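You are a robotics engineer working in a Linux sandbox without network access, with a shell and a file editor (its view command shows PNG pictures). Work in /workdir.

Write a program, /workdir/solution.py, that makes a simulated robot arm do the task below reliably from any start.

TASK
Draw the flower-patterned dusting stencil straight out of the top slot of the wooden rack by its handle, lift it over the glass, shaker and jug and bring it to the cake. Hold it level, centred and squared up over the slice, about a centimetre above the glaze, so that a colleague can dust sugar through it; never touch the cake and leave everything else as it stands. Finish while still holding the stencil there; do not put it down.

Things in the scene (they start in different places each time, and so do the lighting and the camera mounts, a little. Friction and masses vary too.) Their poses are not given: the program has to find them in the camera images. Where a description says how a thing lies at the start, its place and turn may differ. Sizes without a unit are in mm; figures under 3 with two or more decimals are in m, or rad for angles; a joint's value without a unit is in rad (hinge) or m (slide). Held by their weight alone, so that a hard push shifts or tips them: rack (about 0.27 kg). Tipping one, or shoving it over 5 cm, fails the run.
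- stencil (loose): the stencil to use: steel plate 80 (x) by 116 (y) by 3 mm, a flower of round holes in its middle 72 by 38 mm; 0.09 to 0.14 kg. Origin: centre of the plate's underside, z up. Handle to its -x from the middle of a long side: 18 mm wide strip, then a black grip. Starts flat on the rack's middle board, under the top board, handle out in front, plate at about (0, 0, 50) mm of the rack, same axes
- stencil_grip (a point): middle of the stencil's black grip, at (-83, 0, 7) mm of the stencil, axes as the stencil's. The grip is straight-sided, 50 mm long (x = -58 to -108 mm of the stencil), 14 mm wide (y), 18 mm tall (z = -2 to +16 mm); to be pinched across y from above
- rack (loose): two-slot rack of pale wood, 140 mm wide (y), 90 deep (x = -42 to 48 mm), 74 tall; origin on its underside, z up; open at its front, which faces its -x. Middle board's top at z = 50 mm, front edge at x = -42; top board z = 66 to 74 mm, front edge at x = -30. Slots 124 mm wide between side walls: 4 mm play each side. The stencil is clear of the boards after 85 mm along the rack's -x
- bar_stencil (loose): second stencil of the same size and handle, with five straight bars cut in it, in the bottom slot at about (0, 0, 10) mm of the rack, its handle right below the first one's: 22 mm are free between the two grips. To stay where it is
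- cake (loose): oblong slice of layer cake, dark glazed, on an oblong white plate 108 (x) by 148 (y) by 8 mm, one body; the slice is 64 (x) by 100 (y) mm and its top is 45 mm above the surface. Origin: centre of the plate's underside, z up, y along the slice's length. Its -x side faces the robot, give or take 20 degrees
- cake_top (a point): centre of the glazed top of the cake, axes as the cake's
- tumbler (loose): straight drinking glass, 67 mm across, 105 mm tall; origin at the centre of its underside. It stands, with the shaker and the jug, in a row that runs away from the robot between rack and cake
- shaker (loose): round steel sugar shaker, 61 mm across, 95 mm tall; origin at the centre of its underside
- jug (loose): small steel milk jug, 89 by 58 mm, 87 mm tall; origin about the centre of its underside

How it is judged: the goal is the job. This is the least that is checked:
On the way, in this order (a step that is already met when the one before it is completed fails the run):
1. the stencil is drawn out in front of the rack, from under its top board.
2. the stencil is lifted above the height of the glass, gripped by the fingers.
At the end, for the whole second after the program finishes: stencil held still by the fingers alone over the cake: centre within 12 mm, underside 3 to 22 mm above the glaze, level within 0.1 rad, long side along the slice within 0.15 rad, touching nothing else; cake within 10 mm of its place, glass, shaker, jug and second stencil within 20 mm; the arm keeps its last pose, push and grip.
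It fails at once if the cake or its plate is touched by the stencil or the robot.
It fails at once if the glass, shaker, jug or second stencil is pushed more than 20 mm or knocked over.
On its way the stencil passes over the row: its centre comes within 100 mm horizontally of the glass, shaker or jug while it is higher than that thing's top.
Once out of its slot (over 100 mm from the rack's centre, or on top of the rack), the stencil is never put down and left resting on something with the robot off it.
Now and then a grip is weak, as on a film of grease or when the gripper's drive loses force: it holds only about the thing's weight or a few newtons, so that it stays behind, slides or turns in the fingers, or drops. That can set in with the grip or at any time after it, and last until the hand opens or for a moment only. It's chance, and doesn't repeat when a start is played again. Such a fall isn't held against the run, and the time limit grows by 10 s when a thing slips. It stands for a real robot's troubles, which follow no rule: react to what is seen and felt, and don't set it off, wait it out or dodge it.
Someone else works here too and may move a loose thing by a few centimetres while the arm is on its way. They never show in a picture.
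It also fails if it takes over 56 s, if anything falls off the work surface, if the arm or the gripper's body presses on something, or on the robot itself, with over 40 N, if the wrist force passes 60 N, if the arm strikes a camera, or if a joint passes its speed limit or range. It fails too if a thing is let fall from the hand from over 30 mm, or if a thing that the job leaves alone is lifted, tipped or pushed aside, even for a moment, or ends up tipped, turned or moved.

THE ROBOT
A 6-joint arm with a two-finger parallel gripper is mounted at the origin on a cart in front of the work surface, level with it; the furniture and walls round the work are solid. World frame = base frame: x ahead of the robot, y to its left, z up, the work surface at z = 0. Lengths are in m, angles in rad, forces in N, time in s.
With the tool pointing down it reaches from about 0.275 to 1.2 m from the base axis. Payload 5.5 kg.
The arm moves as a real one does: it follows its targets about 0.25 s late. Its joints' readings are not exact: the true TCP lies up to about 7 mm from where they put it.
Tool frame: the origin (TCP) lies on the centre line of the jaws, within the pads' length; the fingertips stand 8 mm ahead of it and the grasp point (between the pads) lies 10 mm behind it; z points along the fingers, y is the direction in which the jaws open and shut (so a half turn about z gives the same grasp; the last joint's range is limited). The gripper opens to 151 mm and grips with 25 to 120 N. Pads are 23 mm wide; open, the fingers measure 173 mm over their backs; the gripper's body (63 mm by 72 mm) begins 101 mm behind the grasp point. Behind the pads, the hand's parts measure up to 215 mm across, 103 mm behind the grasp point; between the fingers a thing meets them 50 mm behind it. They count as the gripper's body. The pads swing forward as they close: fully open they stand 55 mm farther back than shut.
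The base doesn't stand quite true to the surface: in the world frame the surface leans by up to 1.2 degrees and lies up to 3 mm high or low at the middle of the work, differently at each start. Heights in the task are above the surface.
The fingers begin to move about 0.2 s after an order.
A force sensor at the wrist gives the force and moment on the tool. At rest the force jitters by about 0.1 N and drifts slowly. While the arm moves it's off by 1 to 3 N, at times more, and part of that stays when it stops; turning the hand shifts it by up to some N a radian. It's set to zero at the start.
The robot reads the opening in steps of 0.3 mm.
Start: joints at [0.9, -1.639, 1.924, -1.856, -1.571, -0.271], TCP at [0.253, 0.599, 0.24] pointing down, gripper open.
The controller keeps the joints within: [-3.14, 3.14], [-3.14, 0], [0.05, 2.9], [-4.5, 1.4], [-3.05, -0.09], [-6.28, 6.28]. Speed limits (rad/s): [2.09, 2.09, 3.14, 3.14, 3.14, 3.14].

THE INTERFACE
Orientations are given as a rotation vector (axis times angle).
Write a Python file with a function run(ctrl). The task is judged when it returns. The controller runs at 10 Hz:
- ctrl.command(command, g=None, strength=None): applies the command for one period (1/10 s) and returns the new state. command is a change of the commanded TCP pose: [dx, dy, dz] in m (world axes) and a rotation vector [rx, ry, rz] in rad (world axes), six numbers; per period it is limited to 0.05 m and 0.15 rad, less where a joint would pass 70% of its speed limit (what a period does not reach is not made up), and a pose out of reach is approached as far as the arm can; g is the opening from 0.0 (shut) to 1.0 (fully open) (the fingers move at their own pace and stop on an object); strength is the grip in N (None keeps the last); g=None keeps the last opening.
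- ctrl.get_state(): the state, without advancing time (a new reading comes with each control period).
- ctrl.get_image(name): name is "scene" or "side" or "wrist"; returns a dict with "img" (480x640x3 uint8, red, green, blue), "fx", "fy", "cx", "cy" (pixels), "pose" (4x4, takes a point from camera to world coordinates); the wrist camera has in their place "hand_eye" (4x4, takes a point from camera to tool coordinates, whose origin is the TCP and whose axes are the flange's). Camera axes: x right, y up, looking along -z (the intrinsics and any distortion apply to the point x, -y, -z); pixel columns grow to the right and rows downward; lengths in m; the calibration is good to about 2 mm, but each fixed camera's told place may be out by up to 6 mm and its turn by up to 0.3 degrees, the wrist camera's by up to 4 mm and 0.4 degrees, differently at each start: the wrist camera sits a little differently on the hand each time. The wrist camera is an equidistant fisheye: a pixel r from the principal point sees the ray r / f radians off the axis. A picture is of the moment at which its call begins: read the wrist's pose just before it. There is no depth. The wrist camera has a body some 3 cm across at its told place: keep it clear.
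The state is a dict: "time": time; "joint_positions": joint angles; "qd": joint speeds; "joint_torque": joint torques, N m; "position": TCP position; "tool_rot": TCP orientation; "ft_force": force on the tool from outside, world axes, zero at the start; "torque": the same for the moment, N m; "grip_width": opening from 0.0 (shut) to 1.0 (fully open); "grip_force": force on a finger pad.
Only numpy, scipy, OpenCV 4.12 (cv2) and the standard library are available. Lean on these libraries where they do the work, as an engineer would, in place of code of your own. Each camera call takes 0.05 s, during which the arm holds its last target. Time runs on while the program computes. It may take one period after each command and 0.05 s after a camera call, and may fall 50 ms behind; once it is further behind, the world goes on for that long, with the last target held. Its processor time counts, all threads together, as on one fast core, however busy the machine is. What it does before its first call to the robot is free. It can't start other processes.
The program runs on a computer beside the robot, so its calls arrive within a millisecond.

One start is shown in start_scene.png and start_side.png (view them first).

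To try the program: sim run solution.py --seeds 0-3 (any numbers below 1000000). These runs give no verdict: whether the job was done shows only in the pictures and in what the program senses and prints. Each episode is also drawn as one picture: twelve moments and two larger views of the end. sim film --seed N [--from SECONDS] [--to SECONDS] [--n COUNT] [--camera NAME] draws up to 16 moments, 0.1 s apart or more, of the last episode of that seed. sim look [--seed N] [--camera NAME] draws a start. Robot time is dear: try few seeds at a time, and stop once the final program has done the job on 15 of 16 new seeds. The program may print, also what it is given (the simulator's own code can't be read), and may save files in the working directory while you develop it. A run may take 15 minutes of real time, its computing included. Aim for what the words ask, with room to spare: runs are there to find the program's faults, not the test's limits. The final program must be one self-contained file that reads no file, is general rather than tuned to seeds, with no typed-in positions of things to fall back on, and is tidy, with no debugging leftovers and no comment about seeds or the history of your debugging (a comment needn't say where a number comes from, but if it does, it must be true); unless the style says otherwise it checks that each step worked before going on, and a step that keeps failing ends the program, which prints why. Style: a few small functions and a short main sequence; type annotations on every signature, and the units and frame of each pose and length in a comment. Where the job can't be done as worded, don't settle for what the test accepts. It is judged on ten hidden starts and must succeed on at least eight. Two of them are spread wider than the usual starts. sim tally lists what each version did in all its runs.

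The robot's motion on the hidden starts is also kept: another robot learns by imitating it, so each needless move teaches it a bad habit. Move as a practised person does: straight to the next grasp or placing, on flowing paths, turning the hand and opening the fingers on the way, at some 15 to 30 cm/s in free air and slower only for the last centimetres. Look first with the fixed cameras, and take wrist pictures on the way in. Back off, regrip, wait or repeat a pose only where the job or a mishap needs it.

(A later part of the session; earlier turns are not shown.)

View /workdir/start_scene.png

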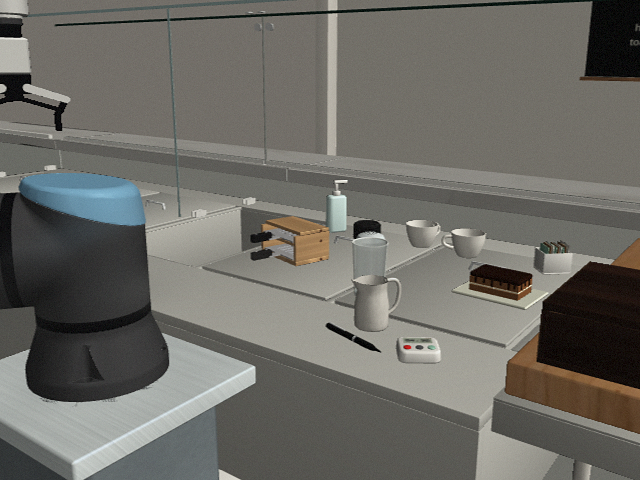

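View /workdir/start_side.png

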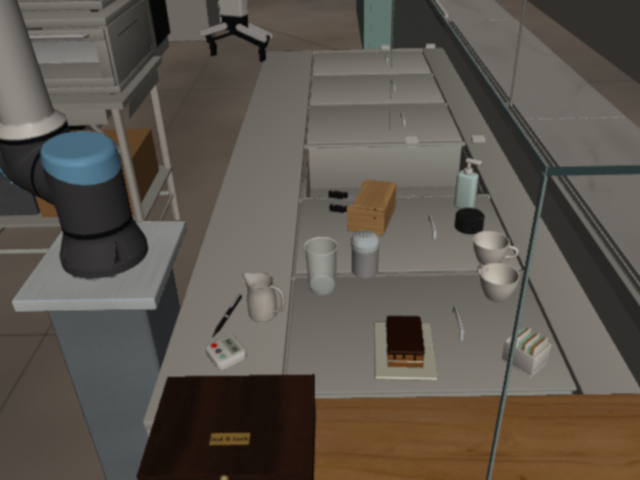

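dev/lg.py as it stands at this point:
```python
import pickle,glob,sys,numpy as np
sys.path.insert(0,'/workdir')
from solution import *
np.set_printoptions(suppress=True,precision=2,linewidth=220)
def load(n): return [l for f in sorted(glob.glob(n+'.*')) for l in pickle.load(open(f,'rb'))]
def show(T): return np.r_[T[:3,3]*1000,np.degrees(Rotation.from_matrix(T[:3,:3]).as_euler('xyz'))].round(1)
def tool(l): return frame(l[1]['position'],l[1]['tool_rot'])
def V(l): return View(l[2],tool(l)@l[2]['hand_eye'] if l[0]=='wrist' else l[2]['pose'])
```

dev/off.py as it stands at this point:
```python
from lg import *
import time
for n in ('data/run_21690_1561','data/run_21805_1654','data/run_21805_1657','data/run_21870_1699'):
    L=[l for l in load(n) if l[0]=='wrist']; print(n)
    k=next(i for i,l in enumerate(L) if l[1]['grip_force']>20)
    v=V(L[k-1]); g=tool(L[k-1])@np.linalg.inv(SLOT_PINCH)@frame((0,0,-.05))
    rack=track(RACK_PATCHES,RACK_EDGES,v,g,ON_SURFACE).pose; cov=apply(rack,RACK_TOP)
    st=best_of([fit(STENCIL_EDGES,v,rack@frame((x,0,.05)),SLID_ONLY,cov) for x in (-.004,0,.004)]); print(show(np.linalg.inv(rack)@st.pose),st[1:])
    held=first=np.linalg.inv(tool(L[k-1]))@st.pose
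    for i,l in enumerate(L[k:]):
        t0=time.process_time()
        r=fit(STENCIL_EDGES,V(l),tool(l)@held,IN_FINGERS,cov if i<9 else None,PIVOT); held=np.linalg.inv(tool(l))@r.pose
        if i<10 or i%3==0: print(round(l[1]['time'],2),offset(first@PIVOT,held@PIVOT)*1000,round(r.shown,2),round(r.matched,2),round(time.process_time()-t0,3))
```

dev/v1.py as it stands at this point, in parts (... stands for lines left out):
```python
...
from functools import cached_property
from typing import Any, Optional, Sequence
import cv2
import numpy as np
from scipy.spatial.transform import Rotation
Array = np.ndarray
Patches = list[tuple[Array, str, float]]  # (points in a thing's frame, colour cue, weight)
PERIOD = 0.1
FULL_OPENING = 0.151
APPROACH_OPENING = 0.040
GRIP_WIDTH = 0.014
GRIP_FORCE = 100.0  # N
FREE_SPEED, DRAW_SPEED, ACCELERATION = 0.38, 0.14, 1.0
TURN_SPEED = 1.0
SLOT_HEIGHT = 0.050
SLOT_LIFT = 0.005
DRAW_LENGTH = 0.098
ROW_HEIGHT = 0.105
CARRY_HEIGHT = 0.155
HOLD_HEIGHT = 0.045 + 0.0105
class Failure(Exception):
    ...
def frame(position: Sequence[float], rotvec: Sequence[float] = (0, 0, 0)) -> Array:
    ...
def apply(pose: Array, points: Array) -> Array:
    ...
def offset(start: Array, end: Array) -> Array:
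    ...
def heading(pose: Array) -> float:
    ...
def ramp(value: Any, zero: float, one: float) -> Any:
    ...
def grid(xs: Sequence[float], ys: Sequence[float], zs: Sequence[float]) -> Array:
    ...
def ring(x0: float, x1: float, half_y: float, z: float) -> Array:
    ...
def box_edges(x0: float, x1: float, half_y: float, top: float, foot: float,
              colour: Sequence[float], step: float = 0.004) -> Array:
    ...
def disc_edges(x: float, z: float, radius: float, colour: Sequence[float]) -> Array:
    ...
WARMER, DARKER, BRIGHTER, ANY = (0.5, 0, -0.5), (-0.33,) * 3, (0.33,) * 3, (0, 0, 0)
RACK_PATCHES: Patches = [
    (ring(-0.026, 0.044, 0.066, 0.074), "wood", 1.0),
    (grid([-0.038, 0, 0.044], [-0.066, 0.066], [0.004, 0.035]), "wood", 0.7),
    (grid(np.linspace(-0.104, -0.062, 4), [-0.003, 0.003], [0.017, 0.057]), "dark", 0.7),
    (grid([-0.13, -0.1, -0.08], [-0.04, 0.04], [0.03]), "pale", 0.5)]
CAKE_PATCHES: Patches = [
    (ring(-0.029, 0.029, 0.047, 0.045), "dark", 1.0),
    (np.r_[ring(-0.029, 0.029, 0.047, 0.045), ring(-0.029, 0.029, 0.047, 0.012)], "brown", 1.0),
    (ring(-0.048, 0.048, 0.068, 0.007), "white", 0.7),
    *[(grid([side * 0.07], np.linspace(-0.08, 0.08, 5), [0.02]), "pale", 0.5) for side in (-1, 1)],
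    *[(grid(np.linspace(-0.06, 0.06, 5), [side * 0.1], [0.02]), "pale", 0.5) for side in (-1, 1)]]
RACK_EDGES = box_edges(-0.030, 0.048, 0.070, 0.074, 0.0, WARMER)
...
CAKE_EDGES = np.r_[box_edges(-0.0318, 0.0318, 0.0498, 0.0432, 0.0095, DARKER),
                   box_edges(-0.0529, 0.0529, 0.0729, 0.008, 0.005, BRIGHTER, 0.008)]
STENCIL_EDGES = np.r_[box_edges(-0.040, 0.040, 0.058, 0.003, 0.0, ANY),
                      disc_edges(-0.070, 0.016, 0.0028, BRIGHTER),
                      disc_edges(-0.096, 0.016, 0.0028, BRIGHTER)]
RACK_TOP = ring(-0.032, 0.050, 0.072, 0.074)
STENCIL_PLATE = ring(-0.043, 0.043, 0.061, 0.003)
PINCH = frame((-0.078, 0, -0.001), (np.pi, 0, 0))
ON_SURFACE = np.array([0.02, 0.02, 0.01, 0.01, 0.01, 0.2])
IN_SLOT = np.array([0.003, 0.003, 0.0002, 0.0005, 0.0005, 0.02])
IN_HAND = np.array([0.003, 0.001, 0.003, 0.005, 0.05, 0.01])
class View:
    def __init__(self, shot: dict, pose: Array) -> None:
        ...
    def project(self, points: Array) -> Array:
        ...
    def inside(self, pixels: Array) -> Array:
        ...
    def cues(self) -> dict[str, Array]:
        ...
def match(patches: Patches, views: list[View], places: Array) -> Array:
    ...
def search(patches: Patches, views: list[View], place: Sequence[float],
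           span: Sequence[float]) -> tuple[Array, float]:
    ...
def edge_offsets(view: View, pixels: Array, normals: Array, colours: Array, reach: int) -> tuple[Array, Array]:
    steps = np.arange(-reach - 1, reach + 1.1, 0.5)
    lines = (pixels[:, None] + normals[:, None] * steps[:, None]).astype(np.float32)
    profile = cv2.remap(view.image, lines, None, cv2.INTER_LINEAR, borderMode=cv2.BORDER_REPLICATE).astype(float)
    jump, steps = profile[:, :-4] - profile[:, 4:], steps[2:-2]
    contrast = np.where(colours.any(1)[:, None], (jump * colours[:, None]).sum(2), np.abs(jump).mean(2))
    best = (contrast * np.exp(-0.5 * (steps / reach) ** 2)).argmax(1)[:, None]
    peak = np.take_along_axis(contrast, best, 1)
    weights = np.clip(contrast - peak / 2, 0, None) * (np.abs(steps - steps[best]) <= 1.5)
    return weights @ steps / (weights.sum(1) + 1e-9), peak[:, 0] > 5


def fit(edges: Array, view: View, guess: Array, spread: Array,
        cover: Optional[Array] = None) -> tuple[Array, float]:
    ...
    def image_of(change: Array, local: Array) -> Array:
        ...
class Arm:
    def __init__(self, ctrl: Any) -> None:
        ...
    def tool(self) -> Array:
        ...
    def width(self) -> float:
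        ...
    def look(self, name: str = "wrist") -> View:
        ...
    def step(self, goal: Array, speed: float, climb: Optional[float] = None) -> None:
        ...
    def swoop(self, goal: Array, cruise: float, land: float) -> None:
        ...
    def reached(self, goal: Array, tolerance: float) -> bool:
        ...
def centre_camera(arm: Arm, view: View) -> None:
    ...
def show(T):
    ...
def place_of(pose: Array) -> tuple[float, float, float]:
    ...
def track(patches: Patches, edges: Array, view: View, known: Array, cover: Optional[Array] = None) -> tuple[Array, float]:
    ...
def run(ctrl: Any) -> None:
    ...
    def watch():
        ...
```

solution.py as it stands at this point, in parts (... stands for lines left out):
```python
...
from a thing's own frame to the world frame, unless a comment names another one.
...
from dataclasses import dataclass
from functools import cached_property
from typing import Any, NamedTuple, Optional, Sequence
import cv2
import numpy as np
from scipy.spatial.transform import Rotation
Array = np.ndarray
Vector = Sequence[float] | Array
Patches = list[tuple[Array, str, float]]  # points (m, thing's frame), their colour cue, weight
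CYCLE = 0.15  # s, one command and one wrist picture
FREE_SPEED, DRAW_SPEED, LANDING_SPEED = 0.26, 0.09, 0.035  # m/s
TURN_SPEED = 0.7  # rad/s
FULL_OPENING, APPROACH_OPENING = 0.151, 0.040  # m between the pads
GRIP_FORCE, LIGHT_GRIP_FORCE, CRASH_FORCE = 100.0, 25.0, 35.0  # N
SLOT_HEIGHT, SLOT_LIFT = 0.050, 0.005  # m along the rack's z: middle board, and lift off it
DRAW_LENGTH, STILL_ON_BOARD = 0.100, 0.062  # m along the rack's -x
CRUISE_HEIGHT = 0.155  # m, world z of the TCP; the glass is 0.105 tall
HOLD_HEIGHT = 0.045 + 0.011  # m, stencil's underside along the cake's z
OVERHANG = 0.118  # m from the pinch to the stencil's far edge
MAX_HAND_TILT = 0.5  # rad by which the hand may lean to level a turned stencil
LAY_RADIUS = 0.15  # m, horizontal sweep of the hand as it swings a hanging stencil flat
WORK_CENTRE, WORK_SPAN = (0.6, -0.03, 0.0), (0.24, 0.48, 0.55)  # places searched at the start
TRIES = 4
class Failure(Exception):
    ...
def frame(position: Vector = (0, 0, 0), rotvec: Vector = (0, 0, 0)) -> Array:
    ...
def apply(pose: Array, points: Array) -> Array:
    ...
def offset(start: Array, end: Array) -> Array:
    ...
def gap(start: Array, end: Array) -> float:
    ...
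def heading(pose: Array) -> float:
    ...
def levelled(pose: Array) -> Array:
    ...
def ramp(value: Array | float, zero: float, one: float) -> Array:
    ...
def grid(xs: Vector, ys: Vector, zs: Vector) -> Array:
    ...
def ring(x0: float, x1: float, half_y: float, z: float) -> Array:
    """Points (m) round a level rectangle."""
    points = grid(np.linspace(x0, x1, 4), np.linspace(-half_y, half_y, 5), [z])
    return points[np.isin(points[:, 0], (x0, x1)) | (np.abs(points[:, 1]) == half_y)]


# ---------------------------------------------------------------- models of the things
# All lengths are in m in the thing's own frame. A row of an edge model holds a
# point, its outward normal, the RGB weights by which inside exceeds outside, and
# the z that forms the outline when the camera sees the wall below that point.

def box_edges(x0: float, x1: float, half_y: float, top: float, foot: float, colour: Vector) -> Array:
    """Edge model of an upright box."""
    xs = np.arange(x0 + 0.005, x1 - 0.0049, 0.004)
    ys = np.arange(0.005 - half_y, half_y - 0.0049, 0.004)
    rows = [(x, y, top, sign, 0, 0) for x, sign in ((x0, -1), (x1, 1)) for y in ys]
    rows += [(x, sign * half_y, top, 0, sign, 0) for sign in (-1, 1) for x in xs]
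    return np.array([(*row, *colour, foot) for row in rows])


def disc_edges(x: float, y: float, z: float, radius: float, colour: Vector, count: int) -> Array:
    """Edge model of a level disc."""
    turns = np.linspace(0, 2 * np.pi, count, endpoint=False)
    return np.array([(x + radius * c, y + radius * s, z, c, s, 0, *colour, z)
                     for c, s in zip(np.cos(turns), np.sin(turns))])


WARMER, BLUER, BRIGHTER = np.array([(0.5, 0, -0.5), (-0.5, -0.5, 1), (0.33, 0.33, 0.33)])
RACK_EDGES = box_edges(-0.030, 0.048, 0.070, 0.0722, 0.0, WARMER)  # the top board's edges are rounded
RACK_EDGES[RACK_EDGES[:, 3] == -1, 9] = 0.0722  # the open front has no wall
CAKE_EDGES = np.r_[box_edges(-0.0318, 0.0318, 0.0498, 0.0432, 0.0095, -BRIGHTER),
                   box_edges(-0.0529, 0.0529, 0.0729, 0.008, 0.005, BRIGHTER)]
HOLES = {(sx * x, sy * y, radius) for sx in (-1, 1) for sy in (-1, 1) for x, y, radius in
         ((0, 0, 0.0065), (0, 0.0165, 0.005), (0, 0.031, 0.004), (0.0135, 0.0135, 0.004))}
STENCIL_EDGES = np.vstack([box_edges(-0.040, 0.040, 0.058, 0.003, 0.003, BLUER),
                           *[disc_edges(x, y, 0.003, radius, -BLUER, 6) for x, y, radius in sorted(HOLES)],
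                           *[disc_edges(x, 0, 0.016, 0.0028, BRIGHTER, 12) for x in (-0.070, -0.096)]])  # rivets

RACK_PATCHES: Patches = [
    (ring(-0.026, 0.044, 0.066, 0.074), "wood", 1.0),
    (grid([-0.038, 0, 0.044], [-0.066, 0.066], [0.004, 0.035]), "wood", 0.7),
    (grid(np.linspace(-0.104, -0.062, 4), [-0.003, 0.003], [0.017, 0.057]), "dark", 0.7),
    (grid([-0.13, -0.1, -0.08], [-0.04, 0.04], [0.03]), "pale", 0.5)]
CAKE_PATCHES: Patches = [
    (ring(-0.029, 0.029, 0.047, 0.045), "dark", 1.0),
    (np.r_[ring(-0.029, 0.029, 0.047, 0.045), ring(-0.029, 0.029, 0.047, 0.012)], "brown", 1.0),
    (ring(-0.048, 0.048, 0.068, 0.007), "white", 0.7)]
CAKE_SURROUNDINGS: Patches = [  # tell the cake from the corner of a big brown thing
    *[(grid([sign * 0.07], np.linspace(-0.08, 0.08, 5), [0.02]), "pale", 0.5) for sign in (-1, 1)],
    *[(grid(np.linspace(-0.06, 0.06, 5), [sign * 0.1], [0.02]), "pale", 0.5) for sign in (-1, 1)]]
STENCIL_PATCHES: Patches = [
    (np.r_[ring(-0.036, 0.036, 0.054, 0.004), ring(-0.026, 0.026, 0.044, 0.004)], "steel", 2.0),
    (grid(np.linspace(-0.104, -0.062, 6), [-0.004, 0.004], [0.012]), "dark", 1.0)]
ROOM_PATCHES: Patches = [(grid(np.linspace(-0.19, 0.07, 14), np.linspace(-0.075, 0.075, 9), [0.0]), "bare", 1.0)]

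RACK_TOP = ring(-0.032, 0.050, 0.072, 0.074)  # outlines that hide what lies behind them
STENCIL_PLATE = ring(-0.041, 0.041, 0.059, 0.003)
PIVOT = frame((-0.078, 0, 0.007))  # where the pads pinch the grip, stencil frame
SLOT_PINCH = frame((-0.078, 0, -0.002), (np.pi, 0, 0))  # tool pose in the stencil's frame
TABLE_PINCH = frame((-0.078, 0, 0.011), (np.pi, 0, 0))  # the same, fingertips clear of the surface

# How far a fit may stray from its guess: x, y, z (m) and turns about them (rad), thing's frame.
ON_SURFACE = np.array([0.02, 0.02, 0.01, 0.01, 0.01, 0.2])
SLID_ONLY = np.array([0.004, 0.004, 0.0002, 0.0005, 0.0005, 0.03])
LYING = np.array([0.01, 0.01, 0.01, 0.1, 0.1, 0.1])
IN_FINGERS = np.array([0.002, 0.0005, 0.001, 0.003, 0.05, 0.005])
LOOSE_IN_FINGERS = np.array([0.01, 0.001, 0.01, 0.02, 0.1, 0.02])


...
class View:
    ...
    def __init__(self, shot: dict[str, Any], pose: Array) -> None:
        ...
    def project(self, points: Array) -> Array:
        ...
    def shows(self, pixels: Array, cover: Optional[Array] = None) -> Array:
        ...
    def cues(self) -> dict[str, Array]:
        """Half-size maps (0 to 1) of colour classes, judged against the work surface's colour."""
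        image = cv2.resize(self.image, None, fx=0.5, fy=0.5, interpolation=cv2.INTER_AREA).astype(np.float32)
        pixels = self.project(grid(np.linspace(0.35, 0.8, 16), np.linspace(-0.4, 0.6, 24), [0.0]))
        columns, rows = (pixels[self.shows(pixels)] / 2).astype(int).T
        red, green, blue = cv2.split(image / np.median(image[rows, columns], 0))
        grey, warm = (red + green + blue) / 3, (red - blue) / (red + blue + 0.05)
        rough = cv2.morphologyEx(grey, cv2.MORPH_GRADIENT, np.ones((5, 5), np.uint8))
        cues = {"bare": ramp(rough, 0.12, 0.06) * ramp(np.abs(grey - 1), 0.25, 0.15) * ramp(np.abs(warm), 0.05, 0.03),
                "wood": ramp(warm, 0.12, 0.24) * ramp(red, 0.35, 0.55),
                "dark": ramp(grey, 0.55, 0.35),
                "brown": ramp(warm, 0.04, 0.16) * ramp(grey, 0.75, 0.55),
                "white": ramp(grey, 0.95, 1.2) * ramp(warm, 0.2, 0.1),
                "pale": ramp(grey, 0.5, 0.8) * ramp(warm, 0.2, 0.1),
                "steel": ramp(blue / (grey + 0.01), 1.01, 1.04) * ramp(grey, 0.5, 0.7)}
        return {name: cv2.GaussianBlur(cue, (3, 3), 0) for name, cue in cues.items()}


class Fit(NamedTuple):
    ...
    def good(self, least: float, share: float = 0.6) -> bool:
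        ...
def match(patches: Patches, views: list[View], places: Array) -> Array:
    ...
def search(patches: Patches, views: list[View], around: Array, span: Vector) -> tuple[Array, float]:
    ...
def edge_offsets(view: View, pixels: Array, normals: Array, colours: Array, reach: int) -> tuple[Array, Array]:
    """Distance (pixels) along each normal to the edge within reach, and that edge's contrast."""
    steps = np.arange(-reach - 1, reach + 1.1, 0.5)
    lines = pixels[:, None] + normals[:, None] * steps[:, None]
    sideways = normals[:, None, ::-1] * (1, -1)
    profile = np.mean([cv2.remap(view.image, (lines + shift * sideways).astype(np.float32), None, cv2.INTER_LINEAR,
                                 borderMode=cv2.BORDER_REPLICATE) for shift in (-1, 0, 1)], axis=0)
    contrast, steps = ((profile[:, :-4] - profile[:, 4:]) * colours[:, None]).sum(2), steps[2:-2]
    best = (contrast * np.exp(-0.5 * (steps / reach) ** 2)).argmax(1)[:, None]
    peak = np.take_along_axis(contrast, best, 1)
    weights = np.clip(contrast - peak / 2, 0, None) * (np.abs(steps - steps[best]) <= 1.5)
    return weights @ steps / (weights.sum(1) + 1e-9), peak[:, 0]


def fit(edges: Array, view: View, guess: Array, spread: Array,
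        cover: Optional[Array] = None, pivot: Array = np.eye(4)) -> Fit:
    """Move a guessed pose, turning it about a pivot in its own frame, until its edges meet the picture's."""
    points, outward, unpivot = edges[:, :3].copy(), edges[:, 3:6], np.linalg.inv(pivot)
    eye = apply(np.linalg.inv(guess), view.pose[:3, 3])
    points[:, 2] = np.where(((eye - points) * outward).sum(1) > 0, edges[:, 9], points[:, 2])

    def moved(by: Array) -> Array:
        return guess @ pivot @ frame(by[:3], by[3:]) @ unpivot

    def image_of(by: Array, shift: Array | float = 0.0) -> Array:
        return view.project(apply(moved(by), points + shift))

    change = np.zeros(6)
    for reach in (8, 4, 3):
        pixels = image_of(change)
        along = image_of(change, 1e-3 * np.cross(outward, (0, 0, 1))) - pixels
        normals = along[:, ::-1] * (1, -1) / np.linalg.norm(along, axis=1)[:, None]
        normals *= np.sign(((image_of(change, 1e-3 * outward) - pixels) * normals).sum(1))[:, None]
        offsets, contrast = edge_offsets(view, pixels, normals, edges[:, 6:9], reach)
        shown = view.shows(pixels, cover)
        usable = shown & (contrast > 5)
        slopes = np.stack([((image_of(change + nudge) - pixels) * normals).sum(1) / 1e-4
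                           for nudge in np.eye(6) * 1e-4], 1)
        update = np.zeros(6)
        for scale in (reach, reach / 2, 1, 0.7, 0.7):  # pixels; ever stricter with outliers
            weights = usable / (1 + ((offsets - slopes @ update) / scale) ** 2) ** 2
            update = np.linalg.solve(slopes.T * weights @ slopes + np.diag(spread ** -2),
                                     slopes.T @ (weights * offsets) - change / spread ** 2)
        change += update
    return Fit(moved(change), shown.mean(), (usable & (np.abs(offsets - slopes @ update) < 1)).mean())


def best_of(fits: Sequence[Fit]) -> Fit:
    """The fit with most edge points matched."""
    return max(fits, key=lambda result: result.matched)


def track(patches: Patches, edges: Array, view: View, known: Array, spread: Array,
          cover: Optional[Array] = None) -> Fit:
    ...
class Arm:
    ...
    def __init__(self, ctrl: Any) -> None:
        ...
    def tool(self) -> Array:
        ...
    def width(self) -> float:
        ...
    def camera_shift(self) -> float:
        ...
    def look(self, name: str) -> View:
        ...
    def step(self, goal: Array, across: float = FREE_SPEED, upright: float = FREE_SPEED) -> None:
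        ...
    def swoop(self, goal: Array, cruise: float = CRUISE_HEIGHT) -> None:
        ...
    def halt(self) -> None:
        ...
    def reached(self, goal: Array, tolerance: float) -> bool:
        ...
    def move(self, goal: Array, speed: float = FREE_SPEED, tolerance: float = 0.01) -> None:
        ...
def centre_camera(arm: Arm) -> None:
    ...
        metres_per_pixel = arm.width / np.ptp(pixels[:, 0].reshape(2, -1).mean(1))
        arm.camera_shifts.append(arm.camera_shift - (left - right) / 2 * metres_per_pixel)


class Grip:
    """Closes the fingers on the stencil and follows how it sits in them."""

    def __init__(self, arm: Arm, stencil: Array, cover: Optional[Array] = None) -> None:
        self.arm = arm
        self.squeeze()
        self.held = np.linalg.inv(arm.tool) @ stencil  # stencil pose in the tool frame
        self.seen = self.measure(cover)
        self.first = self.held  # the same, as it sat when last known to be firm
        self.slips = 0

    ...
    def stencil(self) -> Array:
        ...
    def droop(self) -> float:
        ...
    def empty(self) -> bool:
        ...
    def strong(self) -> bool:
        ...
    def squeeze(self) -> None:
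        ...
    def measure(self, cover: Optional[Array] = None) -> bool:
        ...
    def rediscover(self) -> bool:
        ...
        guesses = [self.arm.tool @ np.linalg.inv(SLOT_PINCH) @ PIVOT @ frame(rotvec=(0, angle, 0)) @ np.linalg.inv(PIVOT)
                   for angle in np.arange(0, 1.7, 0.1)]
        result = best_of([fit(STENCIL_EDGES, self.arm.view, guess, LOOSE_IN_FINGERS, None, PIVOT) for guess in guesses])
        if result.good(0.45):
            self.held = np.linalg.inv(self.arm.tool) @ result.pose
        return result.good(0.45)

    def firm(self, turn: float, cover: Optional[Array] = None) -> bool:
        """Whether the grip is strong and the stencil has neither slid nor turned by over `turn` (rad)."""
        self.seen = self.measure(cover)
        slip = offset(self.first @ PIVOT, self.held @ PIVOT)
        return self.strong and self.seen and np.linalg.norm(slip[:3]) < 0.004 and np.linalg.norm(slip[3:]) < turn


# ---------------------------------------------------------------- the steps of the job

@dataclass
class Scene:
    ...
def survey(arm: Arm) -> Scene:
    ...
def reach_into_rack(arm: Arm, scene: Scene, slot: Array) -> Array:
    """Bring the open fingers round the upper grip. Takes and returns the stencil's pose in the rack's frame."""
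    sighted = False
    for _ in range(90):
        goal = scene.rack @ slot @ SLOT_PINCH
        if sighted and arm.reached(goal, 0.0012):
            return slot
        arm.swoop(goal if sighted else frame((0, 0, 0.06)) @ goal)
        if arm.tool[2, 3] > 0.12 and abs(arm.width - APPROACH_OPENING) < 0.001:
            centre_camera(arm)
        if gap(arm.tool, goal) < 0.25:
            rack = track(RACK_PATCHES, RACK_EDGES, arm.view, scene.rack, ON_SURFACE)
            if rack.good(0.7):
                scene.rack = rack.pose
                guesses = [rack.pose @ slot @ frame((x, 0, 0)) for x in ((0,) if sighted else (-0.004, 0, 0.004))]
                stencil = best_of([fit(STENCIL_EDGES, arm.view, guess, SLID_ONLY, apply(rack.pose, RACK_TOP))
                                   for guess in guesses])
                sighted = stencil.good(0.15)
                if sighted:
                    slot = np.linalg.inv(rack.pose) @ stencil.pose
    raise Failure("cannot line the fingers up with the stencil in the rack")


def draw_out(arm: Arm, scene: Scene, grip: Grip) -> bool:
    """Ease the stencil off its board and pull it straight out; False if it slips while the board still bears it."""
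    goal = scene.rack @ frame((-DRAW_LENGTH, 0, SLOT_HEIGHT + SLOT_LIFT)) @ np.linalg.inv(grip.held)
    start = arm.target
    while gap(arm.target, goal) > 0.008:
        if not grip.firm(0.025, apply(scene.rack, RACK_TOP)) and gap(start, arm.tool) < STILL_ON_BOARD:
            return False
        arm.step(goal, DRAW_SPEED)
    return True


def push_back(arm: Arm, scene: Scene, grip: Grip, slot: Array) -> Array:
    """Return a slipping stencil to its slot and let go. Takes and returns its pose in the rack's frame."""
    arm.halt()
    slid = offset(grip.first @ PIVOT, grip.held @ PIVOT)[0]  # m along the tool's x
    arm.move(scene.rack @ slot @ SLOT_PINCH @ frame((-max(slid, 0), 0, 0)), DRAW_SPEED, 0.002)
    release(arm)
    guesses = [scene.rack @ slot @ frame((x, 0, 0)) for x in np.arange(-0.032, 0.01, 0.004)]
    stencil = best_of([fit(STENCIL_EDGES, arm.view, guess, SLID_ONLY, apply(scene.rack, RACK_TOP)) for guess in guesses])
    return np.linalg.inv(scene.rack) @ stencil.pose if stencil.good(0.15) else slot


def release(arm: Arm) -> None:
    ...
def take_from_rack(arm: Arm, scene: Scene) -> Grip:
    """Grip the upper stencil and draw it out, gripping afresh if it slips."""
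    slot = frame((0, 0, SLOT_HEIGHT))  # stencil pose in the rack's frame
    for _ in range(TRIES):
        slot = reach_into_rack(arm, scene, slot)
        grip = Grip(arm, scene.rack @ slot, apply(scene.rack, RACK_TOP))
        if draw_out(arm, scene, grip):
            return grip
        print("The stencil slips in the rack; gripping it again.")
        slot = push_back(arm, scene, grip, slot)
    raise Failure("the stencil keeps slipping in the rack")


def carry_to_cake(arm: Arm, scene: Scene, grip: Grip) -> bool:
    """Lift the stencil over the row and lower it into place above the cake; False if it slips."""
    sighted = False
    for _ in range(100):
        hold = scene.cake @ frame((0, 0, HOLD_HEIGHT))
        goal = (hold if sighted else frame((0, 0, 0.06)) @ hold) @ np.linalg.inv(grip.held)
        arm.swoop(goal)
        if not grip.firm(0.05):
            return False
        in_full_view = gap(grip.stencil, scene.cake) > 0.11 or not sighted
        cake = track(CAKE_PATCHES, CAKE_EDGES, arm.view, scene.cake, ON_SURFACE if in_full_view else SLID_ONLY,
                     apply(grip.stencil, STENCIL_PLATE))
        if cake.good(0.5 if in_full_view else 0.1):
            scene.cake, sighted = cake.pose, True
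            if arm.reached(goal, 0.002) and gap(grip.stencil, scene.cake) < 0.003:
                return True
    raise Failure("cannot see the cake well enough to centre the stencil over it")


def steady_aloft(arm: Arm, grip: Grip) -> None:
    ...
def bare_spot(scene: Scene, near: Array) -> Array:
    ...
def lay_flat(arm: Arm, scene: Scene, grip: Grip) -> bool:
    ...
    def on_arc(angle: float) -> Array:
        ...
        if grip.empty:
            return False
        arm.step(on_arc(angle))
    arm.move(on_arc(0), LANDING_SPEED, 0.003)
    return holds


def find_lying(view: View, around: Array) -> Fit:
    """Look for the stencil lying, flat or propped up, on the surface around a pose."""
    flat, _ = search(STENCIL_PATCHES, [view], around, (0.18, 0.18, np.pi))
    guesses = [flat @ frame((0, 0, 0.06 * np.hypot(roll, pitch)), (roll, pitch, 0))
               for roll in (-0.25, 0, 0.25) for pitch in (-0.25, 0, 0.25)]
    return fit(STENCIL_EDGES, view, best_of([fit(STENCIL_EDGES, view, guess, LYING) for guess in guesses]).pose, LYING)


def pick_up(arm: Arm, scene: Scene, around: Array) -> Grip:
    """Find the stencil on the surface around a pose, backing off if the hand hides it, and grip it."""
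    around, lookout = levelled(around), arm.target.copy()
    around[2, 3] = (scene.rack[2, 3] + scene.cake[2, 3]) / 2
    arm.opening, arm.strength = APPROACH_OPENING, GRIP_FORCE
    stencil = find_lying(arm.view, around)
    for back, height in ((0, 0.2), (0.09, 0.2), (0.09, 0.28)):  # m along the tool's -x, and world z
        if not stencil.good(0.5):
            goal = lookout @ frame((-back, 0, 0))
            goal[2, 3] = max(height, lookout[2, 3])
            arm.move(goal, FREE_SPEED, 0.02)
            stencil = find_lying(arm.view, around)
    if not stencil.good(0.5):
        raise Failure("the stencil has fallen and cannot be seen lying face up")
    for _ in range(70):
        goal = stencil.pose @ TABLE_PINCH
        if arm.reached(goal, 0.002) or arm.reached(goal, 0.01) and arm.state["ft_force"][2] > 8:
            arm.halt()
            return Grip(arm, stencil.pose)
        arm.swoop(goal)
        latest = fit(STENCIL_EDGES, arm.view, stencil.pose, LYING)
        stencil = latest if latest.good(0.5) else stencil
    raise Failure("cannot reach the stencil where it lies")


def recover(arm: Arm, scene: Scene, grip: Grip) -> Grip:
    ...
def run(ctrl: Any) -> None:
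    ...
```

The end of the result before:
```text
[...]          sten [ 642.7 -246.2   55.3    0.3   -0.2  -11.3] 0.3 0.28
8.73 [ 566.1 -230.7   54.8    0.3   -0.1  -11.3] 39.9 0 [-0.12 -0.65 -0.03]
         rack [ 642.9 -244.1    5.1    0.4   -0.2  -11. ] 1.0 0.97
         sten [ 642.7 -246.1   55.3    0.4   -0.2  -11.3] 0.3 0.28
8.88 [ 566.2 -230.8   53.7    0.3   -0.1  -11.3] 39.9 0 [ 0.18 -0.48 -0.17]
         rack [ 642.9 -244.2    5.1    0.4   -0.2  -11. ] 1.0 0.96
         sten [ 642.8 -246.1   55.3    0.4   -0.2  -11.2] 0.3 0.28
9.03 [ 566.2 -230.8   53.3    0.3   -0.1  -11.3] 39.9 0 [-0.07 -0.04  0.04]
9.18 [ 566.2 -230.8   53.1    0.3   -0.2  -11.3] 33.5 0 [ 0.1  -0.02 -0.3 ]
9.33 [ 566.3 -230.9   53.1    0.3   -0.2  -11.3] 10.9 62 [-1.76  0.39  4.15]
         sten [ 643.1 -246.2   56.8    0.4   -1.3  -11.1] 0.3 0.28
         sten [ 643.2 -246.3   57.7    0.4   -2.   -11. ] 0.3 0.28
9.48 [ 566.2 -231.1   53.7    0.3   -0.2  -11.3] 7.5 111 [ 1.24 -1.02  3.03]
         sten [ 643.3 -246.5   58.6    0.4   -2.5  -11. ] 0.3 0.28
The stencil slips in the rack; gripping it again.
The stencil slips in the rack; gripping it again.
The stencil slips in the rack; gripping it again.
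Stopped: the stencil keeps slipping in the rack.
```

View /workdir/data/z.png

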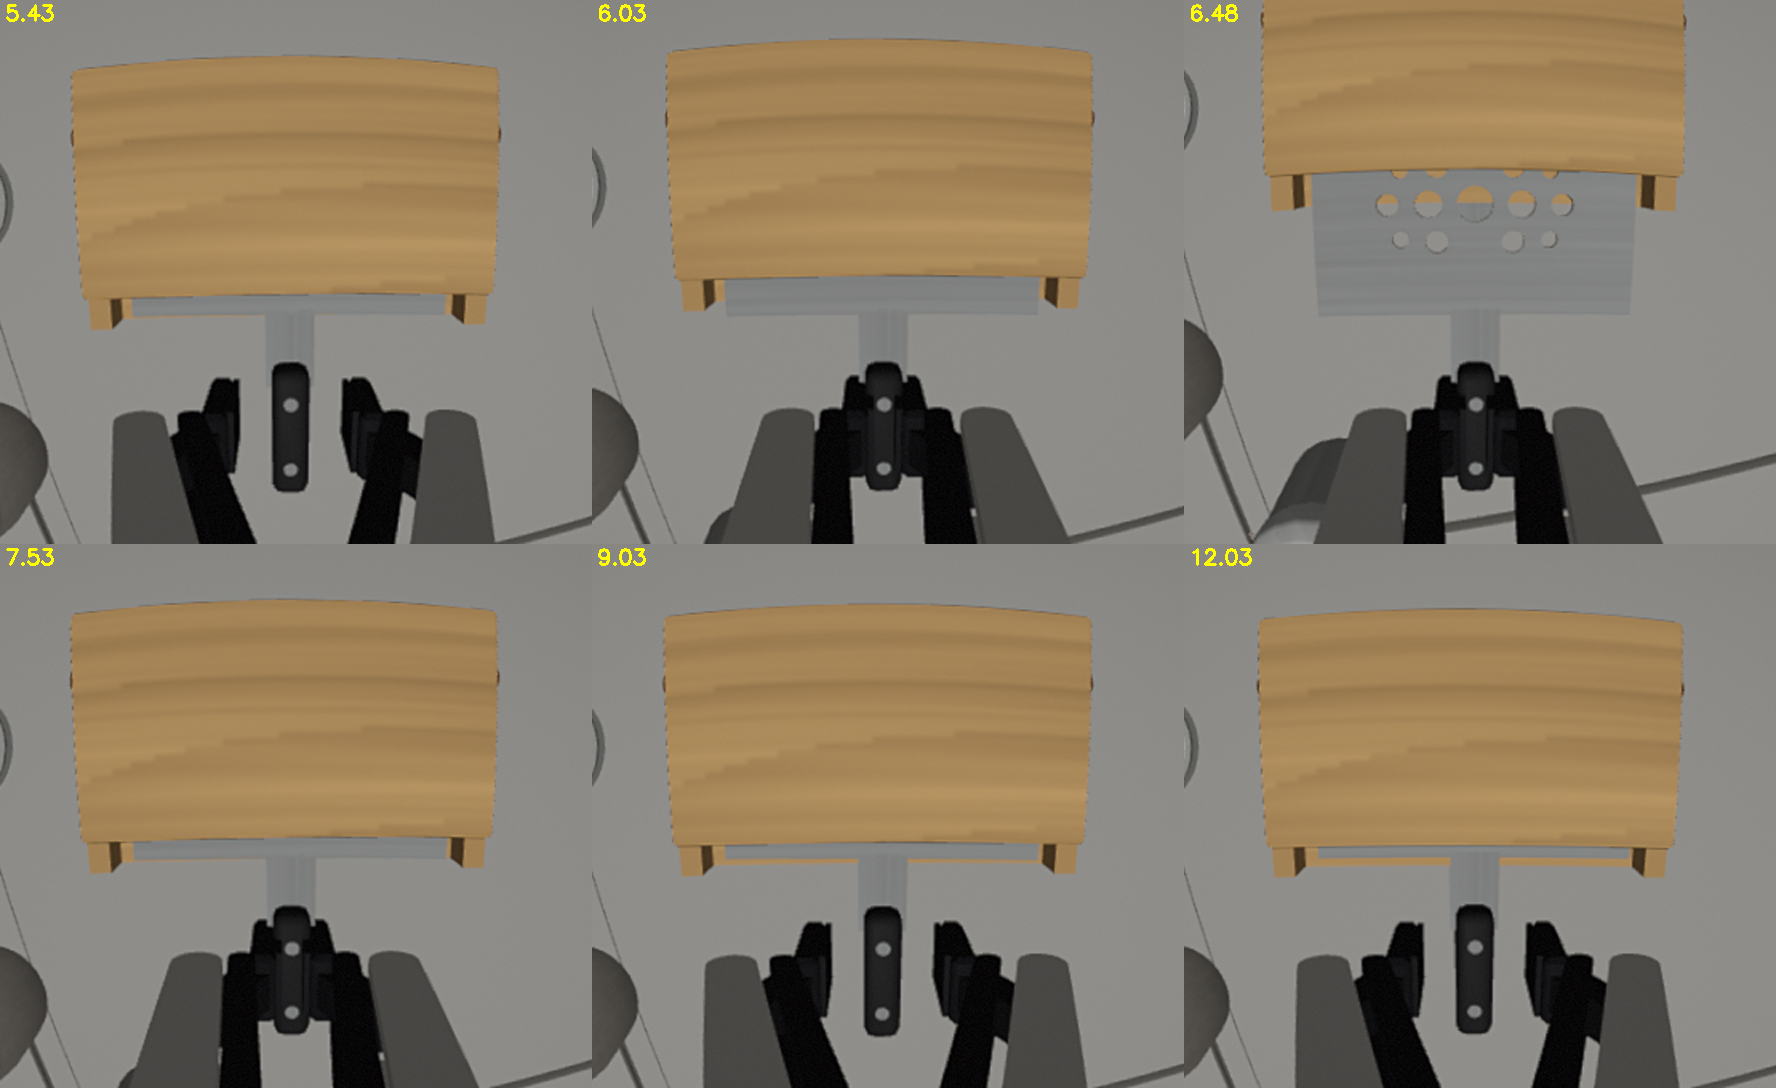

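```bash
cd /workdir; cat > dev/p.py <<'E'
from lg import *
import re
for n in re.findall(r'/workdir/(data/r[0-9_]+)',open('data/o.txt').read()):
    L=[l for l in load(n) if l[0]=='wrist']; k=next(i for i,l in enumerate(L) if l[1]['grip_force']>20)
    im=L[k+4][2]['img'].astype(float); print(n)
    a=im[180:215,290:310].mean(1); e=np.abs(np.diff(a@BLUER)+0).argmax()
    print(' steel',im[186:190,270:300].mean((0,1)),'table',im[205:210,270:300].mean((0,1)),'noise',(im[205:215,270:300]@BLUER).std().round(2))
    print(' blue',(a@BLUER)[max(e-6,0):e+7].round(1)); print(' lum',(a@BRIGHTER)[max(e-6,0):e+7].round(1))
E
python3 dev/p.py
```

```text
data/r22273_1870
 steel [129.65 132.04 125.36] table [143.73 137.93 125.83] noise 0.57
 blue [ -5.3  -5.3  -5.3  -5.3  -4.9  -4.7  -5.8 -12.3 -15.  -15.1 -14.9 -15.  -14.9]
 lum [129.1 128.9 128.4 128.6 129.6 130.5 131.4 133.8 134.4 134.7 134.5 134.4 134.5]
data/r22272_1871
 steel [137.3  138.07 139.44] table [142.05 141.19 135.69] noise 0.47
 blue [ 1.6  1.7  1.8  1.8  1.9  1.9 -0.2 -6.  -6.3 -6.5 -6.2 -6.2 -6.4]
 lum [136.6 136.1 135.5 135.3 136.1 136.6 136.1 138.2 138.1 138.  138.1 138.2 138.2]
data/r22272_1872
 steel [156.62 151.78 153.57] table [148.77 146.45 138.73] noise 0.48
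 blue [-0.8 -0.9 -1.1 -0.7 -0.8 -1.1 -4.1 -8.8 -9.1 -8.8 -8.9 -8.9 -8.9]
 lum [149.2 148.3 148.  147.8 147.6 147.9 146.1 143.3 142.9 143.  143.3 143.  143.3]
data/r22273_1874
 steel [143.15 140.76 149.2 ] table [154.61 154.33 151.56] noise 0.42
 blue [ 7.4  7.7  7.7  7.5  7.6  8.   7.7 -0.5 -2.9 -3.  -2.9 -2.8 -3. ]
 lum [144.8 145.5 145.7 145.6 144.9 144.  143.  149.1 151.9 152.3 151.9 152.  151.8]
data/r22332_1905
 steel [150.54 148.55 160.71] table [162.79 164.61 164.33] noise 3.83
 blue [10.9 11.1 11.1 11.2 11.3 10.5  6.   1.2  1.   1.2  1.3  1.1  1.3]
 lum [151.9 151.1 150.1 150.4 151.6 154.3 161.5 165.5 165.7 165.6 165.5 165.5 165.6]
data/r22337_1914
 steel [150.38 144.5  152.57] table [149.04 146.73 145.29] noise 0.44
 blue [ 5.   5.1  5.4  5.2  5.1  5.5  4.4 -0.8 -2.8 -2.6 -2.7 -2.8 -2.5]
 lum [148.5 146.  143.5 141.6 141.4 141.7 143.3 145.5 145.6 145.5 145.6 145.6 145.5]
data/r22338_1917
 steel [127.94 129.65 128.56] table [143.78 142.79 139.41] noise 0.5
 blue [-0.3 -0.7 -0.4 -0.4 -0.6 -0.3 -0.9 -3.6 -3.9 -3.7 -3.9 -3.8 -3.6]
 lum [131.  132.2 132.4 131.5 129.6 127.8 130.3 140.2 141.  140.5 140.6 140.5 140.5]
data/r22352_1930
 steel [143.76 150.   161.91] table [143.85 146.78 140.26] noise 1.76
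 blue [14.9 14.9 14.7 14.9 15.6 15.2  9.1 -4.6 -4.8 -4.2 -4.1 -4.  -3.9]
 lum [149.5 149.9 149.9 150.9 153.4 154.1 150.5 145.3 145.3 145.5 146.1 146.1 146.1]
```

```bash
cd /workdir; python3 - <<'E'
s=open('solution.py').read()
def rep(a,b):
    global s
    assert s.count(a)==1,(s.count(a),a); s=s.replace(a,b)
rep('''# point, its outward normal, the RGB weights by which inside exceeds outside, and
# the z that forms the outline when the camera sees the wall below that point.''','''# point, its outward normal, the z that forms the outline when the camera sees the
# wall below that point, and a colour: the RGB weights by which inside exceeds
# outside, and a weight for a change of colour of any kind.''')
rep("[(*row, *colour, foot) for row in rows]","[(*row, foot, *colour) for row in rows]")
rep("c, s, 0, *colour, z)","c, s, 0, z, *colour)")
rep('''WARMER, BLUER, BRIGHTER = np.array([(0.5, 0, -0.5), (-0.5, -0.5, 1), (0.33, 0.33, 0.33)])''',
'''WARMER, BRIGHTER = np.array([(0.5, 0, -0.5, 0), (0.33, 0.33, 0.33, 0)])
STEEL, HOLE = (-0.75, -0.75, 1.5, 1), (0.75, 0.75, -1.5, 1)  # steel is mostly bluer than what lies behind it
COLOUR_AXES = np.array([(0.23, 0.23, 0.23), (-1, -1, 2), (2, -2, 0)])  # hue counts for more than brightness''')
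rep("== -1, 9]","== -1, 6]")
rep("0.003, 0.003, BLUER)","0.003, 0.003, STEEL)"); rep("radius, -BLUER, 6)","radius, HOLE, 6)")
rep("edges[:, 9], points","edges[:, 6], points"); rep("edges[:, 6:9], reach","edges[:, 7:], reach")
rep('''    contrast, steps = ((profile[:, :-4] - profile[:, 4:]) * colours[:, None]).sum(2), steps[2:-2]
''','''    jump, steps = profile[:, :-4] - profile[:, 4:], steps[2:-2]
    contrast = (jump * colours[:, None, :3]).sum(2) + colours[:, 3:] * np.linalg.norm(jump @ COLOUR_AXES.T, axis=2)
''')
a=s.index('STENCIL_PATCHES: Patches'); b=s.index('ROOM_PATCHES:'); s=s[:a]+s[b:]
rep(''',
                "steel": ramp(blue / (grey + 0.01), 1.01, 1.04) * ramp(grey, 0.5, 0.7)}''','}')
a=s.index('def find_lying'); b=s.index('def pick_up')
s=s[:a]+'''def find_lying(view: View, around: Array) -> Fit:
    """Look for the stencil lying, flat or propped up, on the surface around a pose, by its black grip."""
    axis = np.arange(-0.3, 0.3, 0.002)  # m; one pixel of the map to 2 mm
    pixels = view.project(apply(around, grid(axis, axis, [0.014]))).reshape(len(axis), -1, 2).astype(np.float32)
    dark = cv2.remap(view.cues["dark"], pixels / 2 - 0.25, None, cv2.INTER_LINEAR) > 0.5
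    guesses = [around]
    for outline in cv2.findContours(dark.astype(np.uint8), cv2.RETR_EXTERNAL, cv2.CHAIN_APPROX_NONE)[0]:
        centre, sides, degrees = cv2.minAreaRect(outline)
        if 17 < max(sides) < 33 and 4 < min(sides) < 14:
            turn = np.radians(degrees + 90 * (sides[1] > sides[0]))
            middle = around @ frame((*(axis[0] + 0.002 * np.array(centre)), 0.002))
            guesses += [middle @ frame(rotvec=(0, 0, turn + flip)) @ frame((0, 0, 0.06 * abs(roll)), (roll, pitch, 0))
                        @ frame((0.083, 0, 0)) for flip in (0, np.pi) for roll, pitch in PROPPED]
    return fit(STENCIL_EDGES, view, best_of([fit(STENCIL_EDGES, view, guess, LYING) for guess in guesses]).pose, LYING)


'''+s[b:]
rep('''
# How far a fit''','''PROPPED = ((0, 0), (0, -0.2), (0, -0.4), (0.25, -0.2), (-0.25, -0.2))  # roll and pitch (rad) of a fallen stencil

# How far a fit''')
rep('''        self.seen = self.measure(cover)
        self.first = self.held  # the same, as it sat when last known to be firm
''','''        self.first = self.held  # the same, as it sat when last known to be firm
        self.seen = True
''')
rep("def __init__(self, arm: Arm, stencil: Array, cover: Optional[Array] = None)","def __init__(self, arm: Arm, stencil: Array)")
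rep("Grip(arm, scene.rack @ slot, apply(scene.rack, RACK_TOP))","Grip(arm, scene.rack @ slot)")
rep('''    def firm(self, turn: float, cover: Optional[Array] = None) -> bool:
        """Whether the grip is strong and the stencil has neither slid nor turned by over `turn` (rad)."""
        self.seen = self.measure(cover)
        slip = offset(self.first @ PIVOT, self.held @ PIVOT)
        return self.strong and self.seen and np.linalg.norm(slip[:3]) < 0.004 and np.linalg.norm(slip[3:]) < turn''',
'''    def firm(self, sag: float, cover: Optional[Array] = None) -> bool:
        """Whether the grip is strong and the stencil has neither slid nor turned nose down by over `sag` (rad)."""
        self.seen = self.measure(cover)
        slip = offset(self.first @ PIVOT, self.held @ PIVOT)  # tool axes
        return self.strong and self.seen and np.linalg.norm(slip[:3]) < 0.005 and -slip[4] < sag''')
rep('''    goal = scene.rack @ frame((-DRAW_LENGTH, 0, SLOT_HEIGHT + SLOT_LIFT)) @ np.linalg.inv(grip.held)
    start = arm.target
''','''    goal = scene.rack @ frame((-DRAW_LENGTH, 0, SLOT_HEIGHT + SLOT_LIFT)) @ np.linalg.inv(grip.first)
    start = arm.tool
''')
rep('''    arm.move(scene.rack @ slot @ SLOT_PINCH @ frame((-max(slid, 0), 0, 0)), DRAW_SPEED, 0.002)''','''    arm.move(scene.rack @ slot @ np.linalg.inv(grip.first) @ frame((-slid, 0, 0)), DRAW_SPEED, 0.002)''')
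rep('''    sighted = False
    for _ in range(90):
        goal = scene.rack @ slot @ SLOT_PINCH
        if sighted and arm.reached(goal, 0.0012):
            return slot
        arm.swoop(goal if sighted else frame((0, 0, 0.06)) @ goal)
''','''    sighted = False
    for _ in range(90):
        goal = scene.rack @ slot @ SLOT_PINCH
        if sighted and arm.reached(goal, 0.0012):
            return slot
        arm.swoop(goal if sighted or arm.reached(goal, 0.008) else frame((0, 0, 0.06)) @ goal)
''')
rep('''def best_of''','''def best_of''')
rep('''    return Fit(moved(change), shown.mean(), (usable & (np.abs(offsets - slopes @ update) < 1)).mean())''',
'''    matched = usable & (np.abs(offsets - slopes @ update) < 1)
    return Fit(moved(change), float(shown.mean()), float(matched.mean()))''')
open('solution.py','w').write(s)
E
cat > dev/off.py <<'E'
from lg import *
import re
for n in sys.argv[1:]:
    L=[l for l in load(n) if l[0]=='wrist']
    k=next(i for i,l in enumerate(L) if l[1]['grip_force']>20)
    v=V(L[k-1]); g=tool(L[k-1])@np.linalg.inv(SLOT_PINCH)@frame((0,0,-.05))
    rack=track(RACK_PATCHES,RACK_EDGES,v,g,ON_SURFACE).pose; cov=apply(rack,RACK_TOP)
    st=best_of([fit(STENCIL_EDGES,v,rack@frame((x,0,.05)),SLID_ONLY,cov) for x in (-.004,0,.004)]); print(n,show(np.linalg.inv(rack)@st.pose),np.round(st[1:],2))
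    held=first=np.linalg.inv(tool(L[k]))@st.pose; P=[];Q=[];X=[]
    for i,l in enumerate(L[k:]):
        if l[1]['grip_force']<20: break
        r=fit(STENCIL_EDGES,V(l),tool(l)@held,IN_FINGERS,cov if tool(l)[2,3]<.066 and i<14 else None,PIVOT); held=np.linalg.inv(tool(l))@r.pose
        o=offset(first@PIVOT,held@PIVOT)*1000; P.append(int(-o[4])); Q.append(r.matched/r.shown); X.append(np.linalg.norm(o[:3]))
    print('   sag',P[:14],min(P),max(P),'share',round(min(Q),2),round(np.median(Q),2),'slide',round(max(X),1))
E
python3 dev/off.py $(grep -o '/workdir/data/r[0-9_]*' data/o.txt) data/run_21805_1657 data/run_21690_1561
```

```text
/workdir/data/r22273_1870 [-3.4  1.2 50.  -0.   0.  -0.2] [0.32 0.28]
   sag [-8, -3, 7, 11, 12, 12, 11, 9, 4, 8, 10, 8, 8, 8] -8 13 share 0.86 0.98 slide 1.0
/workdir/data/r22272_1871 [-0.3  0.2 50.   0.   0.   0. ] [0.3  0.27]
   sag [-12, -25, -7, -3, -4, -4, -5, -5, -4, -4, -3, -3, -4, -5] -25 0 share 0.83 0.95 slide 0.9
/workdir/data/r22272_1872 [-2.4 -0.4 50.  -0.  -0.  -0.1] [0.32 0.29]
   sag [-24, -35, -37, -29, -26, -24, -26, -26, -28, -30, -29, -28, -27, -27] -37 -24 share 0.86 0.97 slide 2.4
/workdir/data/r22273_1874 [-0.7  1.6 50.  -0.   0.  -0.2] [0.3  0.23]
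   sag [-14, -25, -7, -2, -4, -6, -6, -7, -6, -6, -5, -6, -5, -5] -25 -2 share 0.85 0.96 slide 1.0
/workdir/data/r22332_1905 [ 0.8  0.6 50.   0.   0.   0. ] [0.3  0.28]
   sag [-20, -29, -21, -11, -13, -15, -16, -16, -14, -15, -15, -16, -16, -15] -29 -11 share 0.79 0.96 slide 1.3
/workdir/data/r22337_1914 [-2.8 -1.8 50.  -0.   0.  -0.8] [0.31 0.28]
   sag [-9, -14, -4, -2, -1, -1, -3, -5, -9, -6, -5, -5, -4, -4] -14 -1 share 0.86 0.95 slide 0.8
/workdir/data/r22338_1917 [-0.9 -1.2 50.  -0.   0.  -0.6] [0.3  0.27]
   sag [-18, -34, -15, -6, -8, -8, -9, -7, -8, -13, -19, -27, -31] -34 -6 share 0.91 0.93 slide 1.1
/workdir/data/r22352_1930 [-1.2 -1.3 50.  -0.   0.  -0.8] [0.31 0.29]
   sag [-9, -20, -22, -1, 1, 2, 0, -1, 0, 0, 0, -1, 0, 1] -22 6 share 0.83 0.96 slide 1.1
data/run_21805_1657 [-0.7  1.7 50.   0.   0.  -0. ] [0.3  0.23]
   sag [-4, 0, 24, 27, 27, 24, 21, 22, 74, 73, 63, 70, 65, 65] -4 74 share 0.82 0.96 slide 4.1
data/run_21690_1561 [ 0.5  1.1 50.   0.   0.   0.7] [0.3  0.29]
   sag [-6, -7, -1, 0, 0, -1, -1, 0, 1, 0, 0, 0, 0, -1] -7 1 share 0.86 0.95 slide 0.9
```

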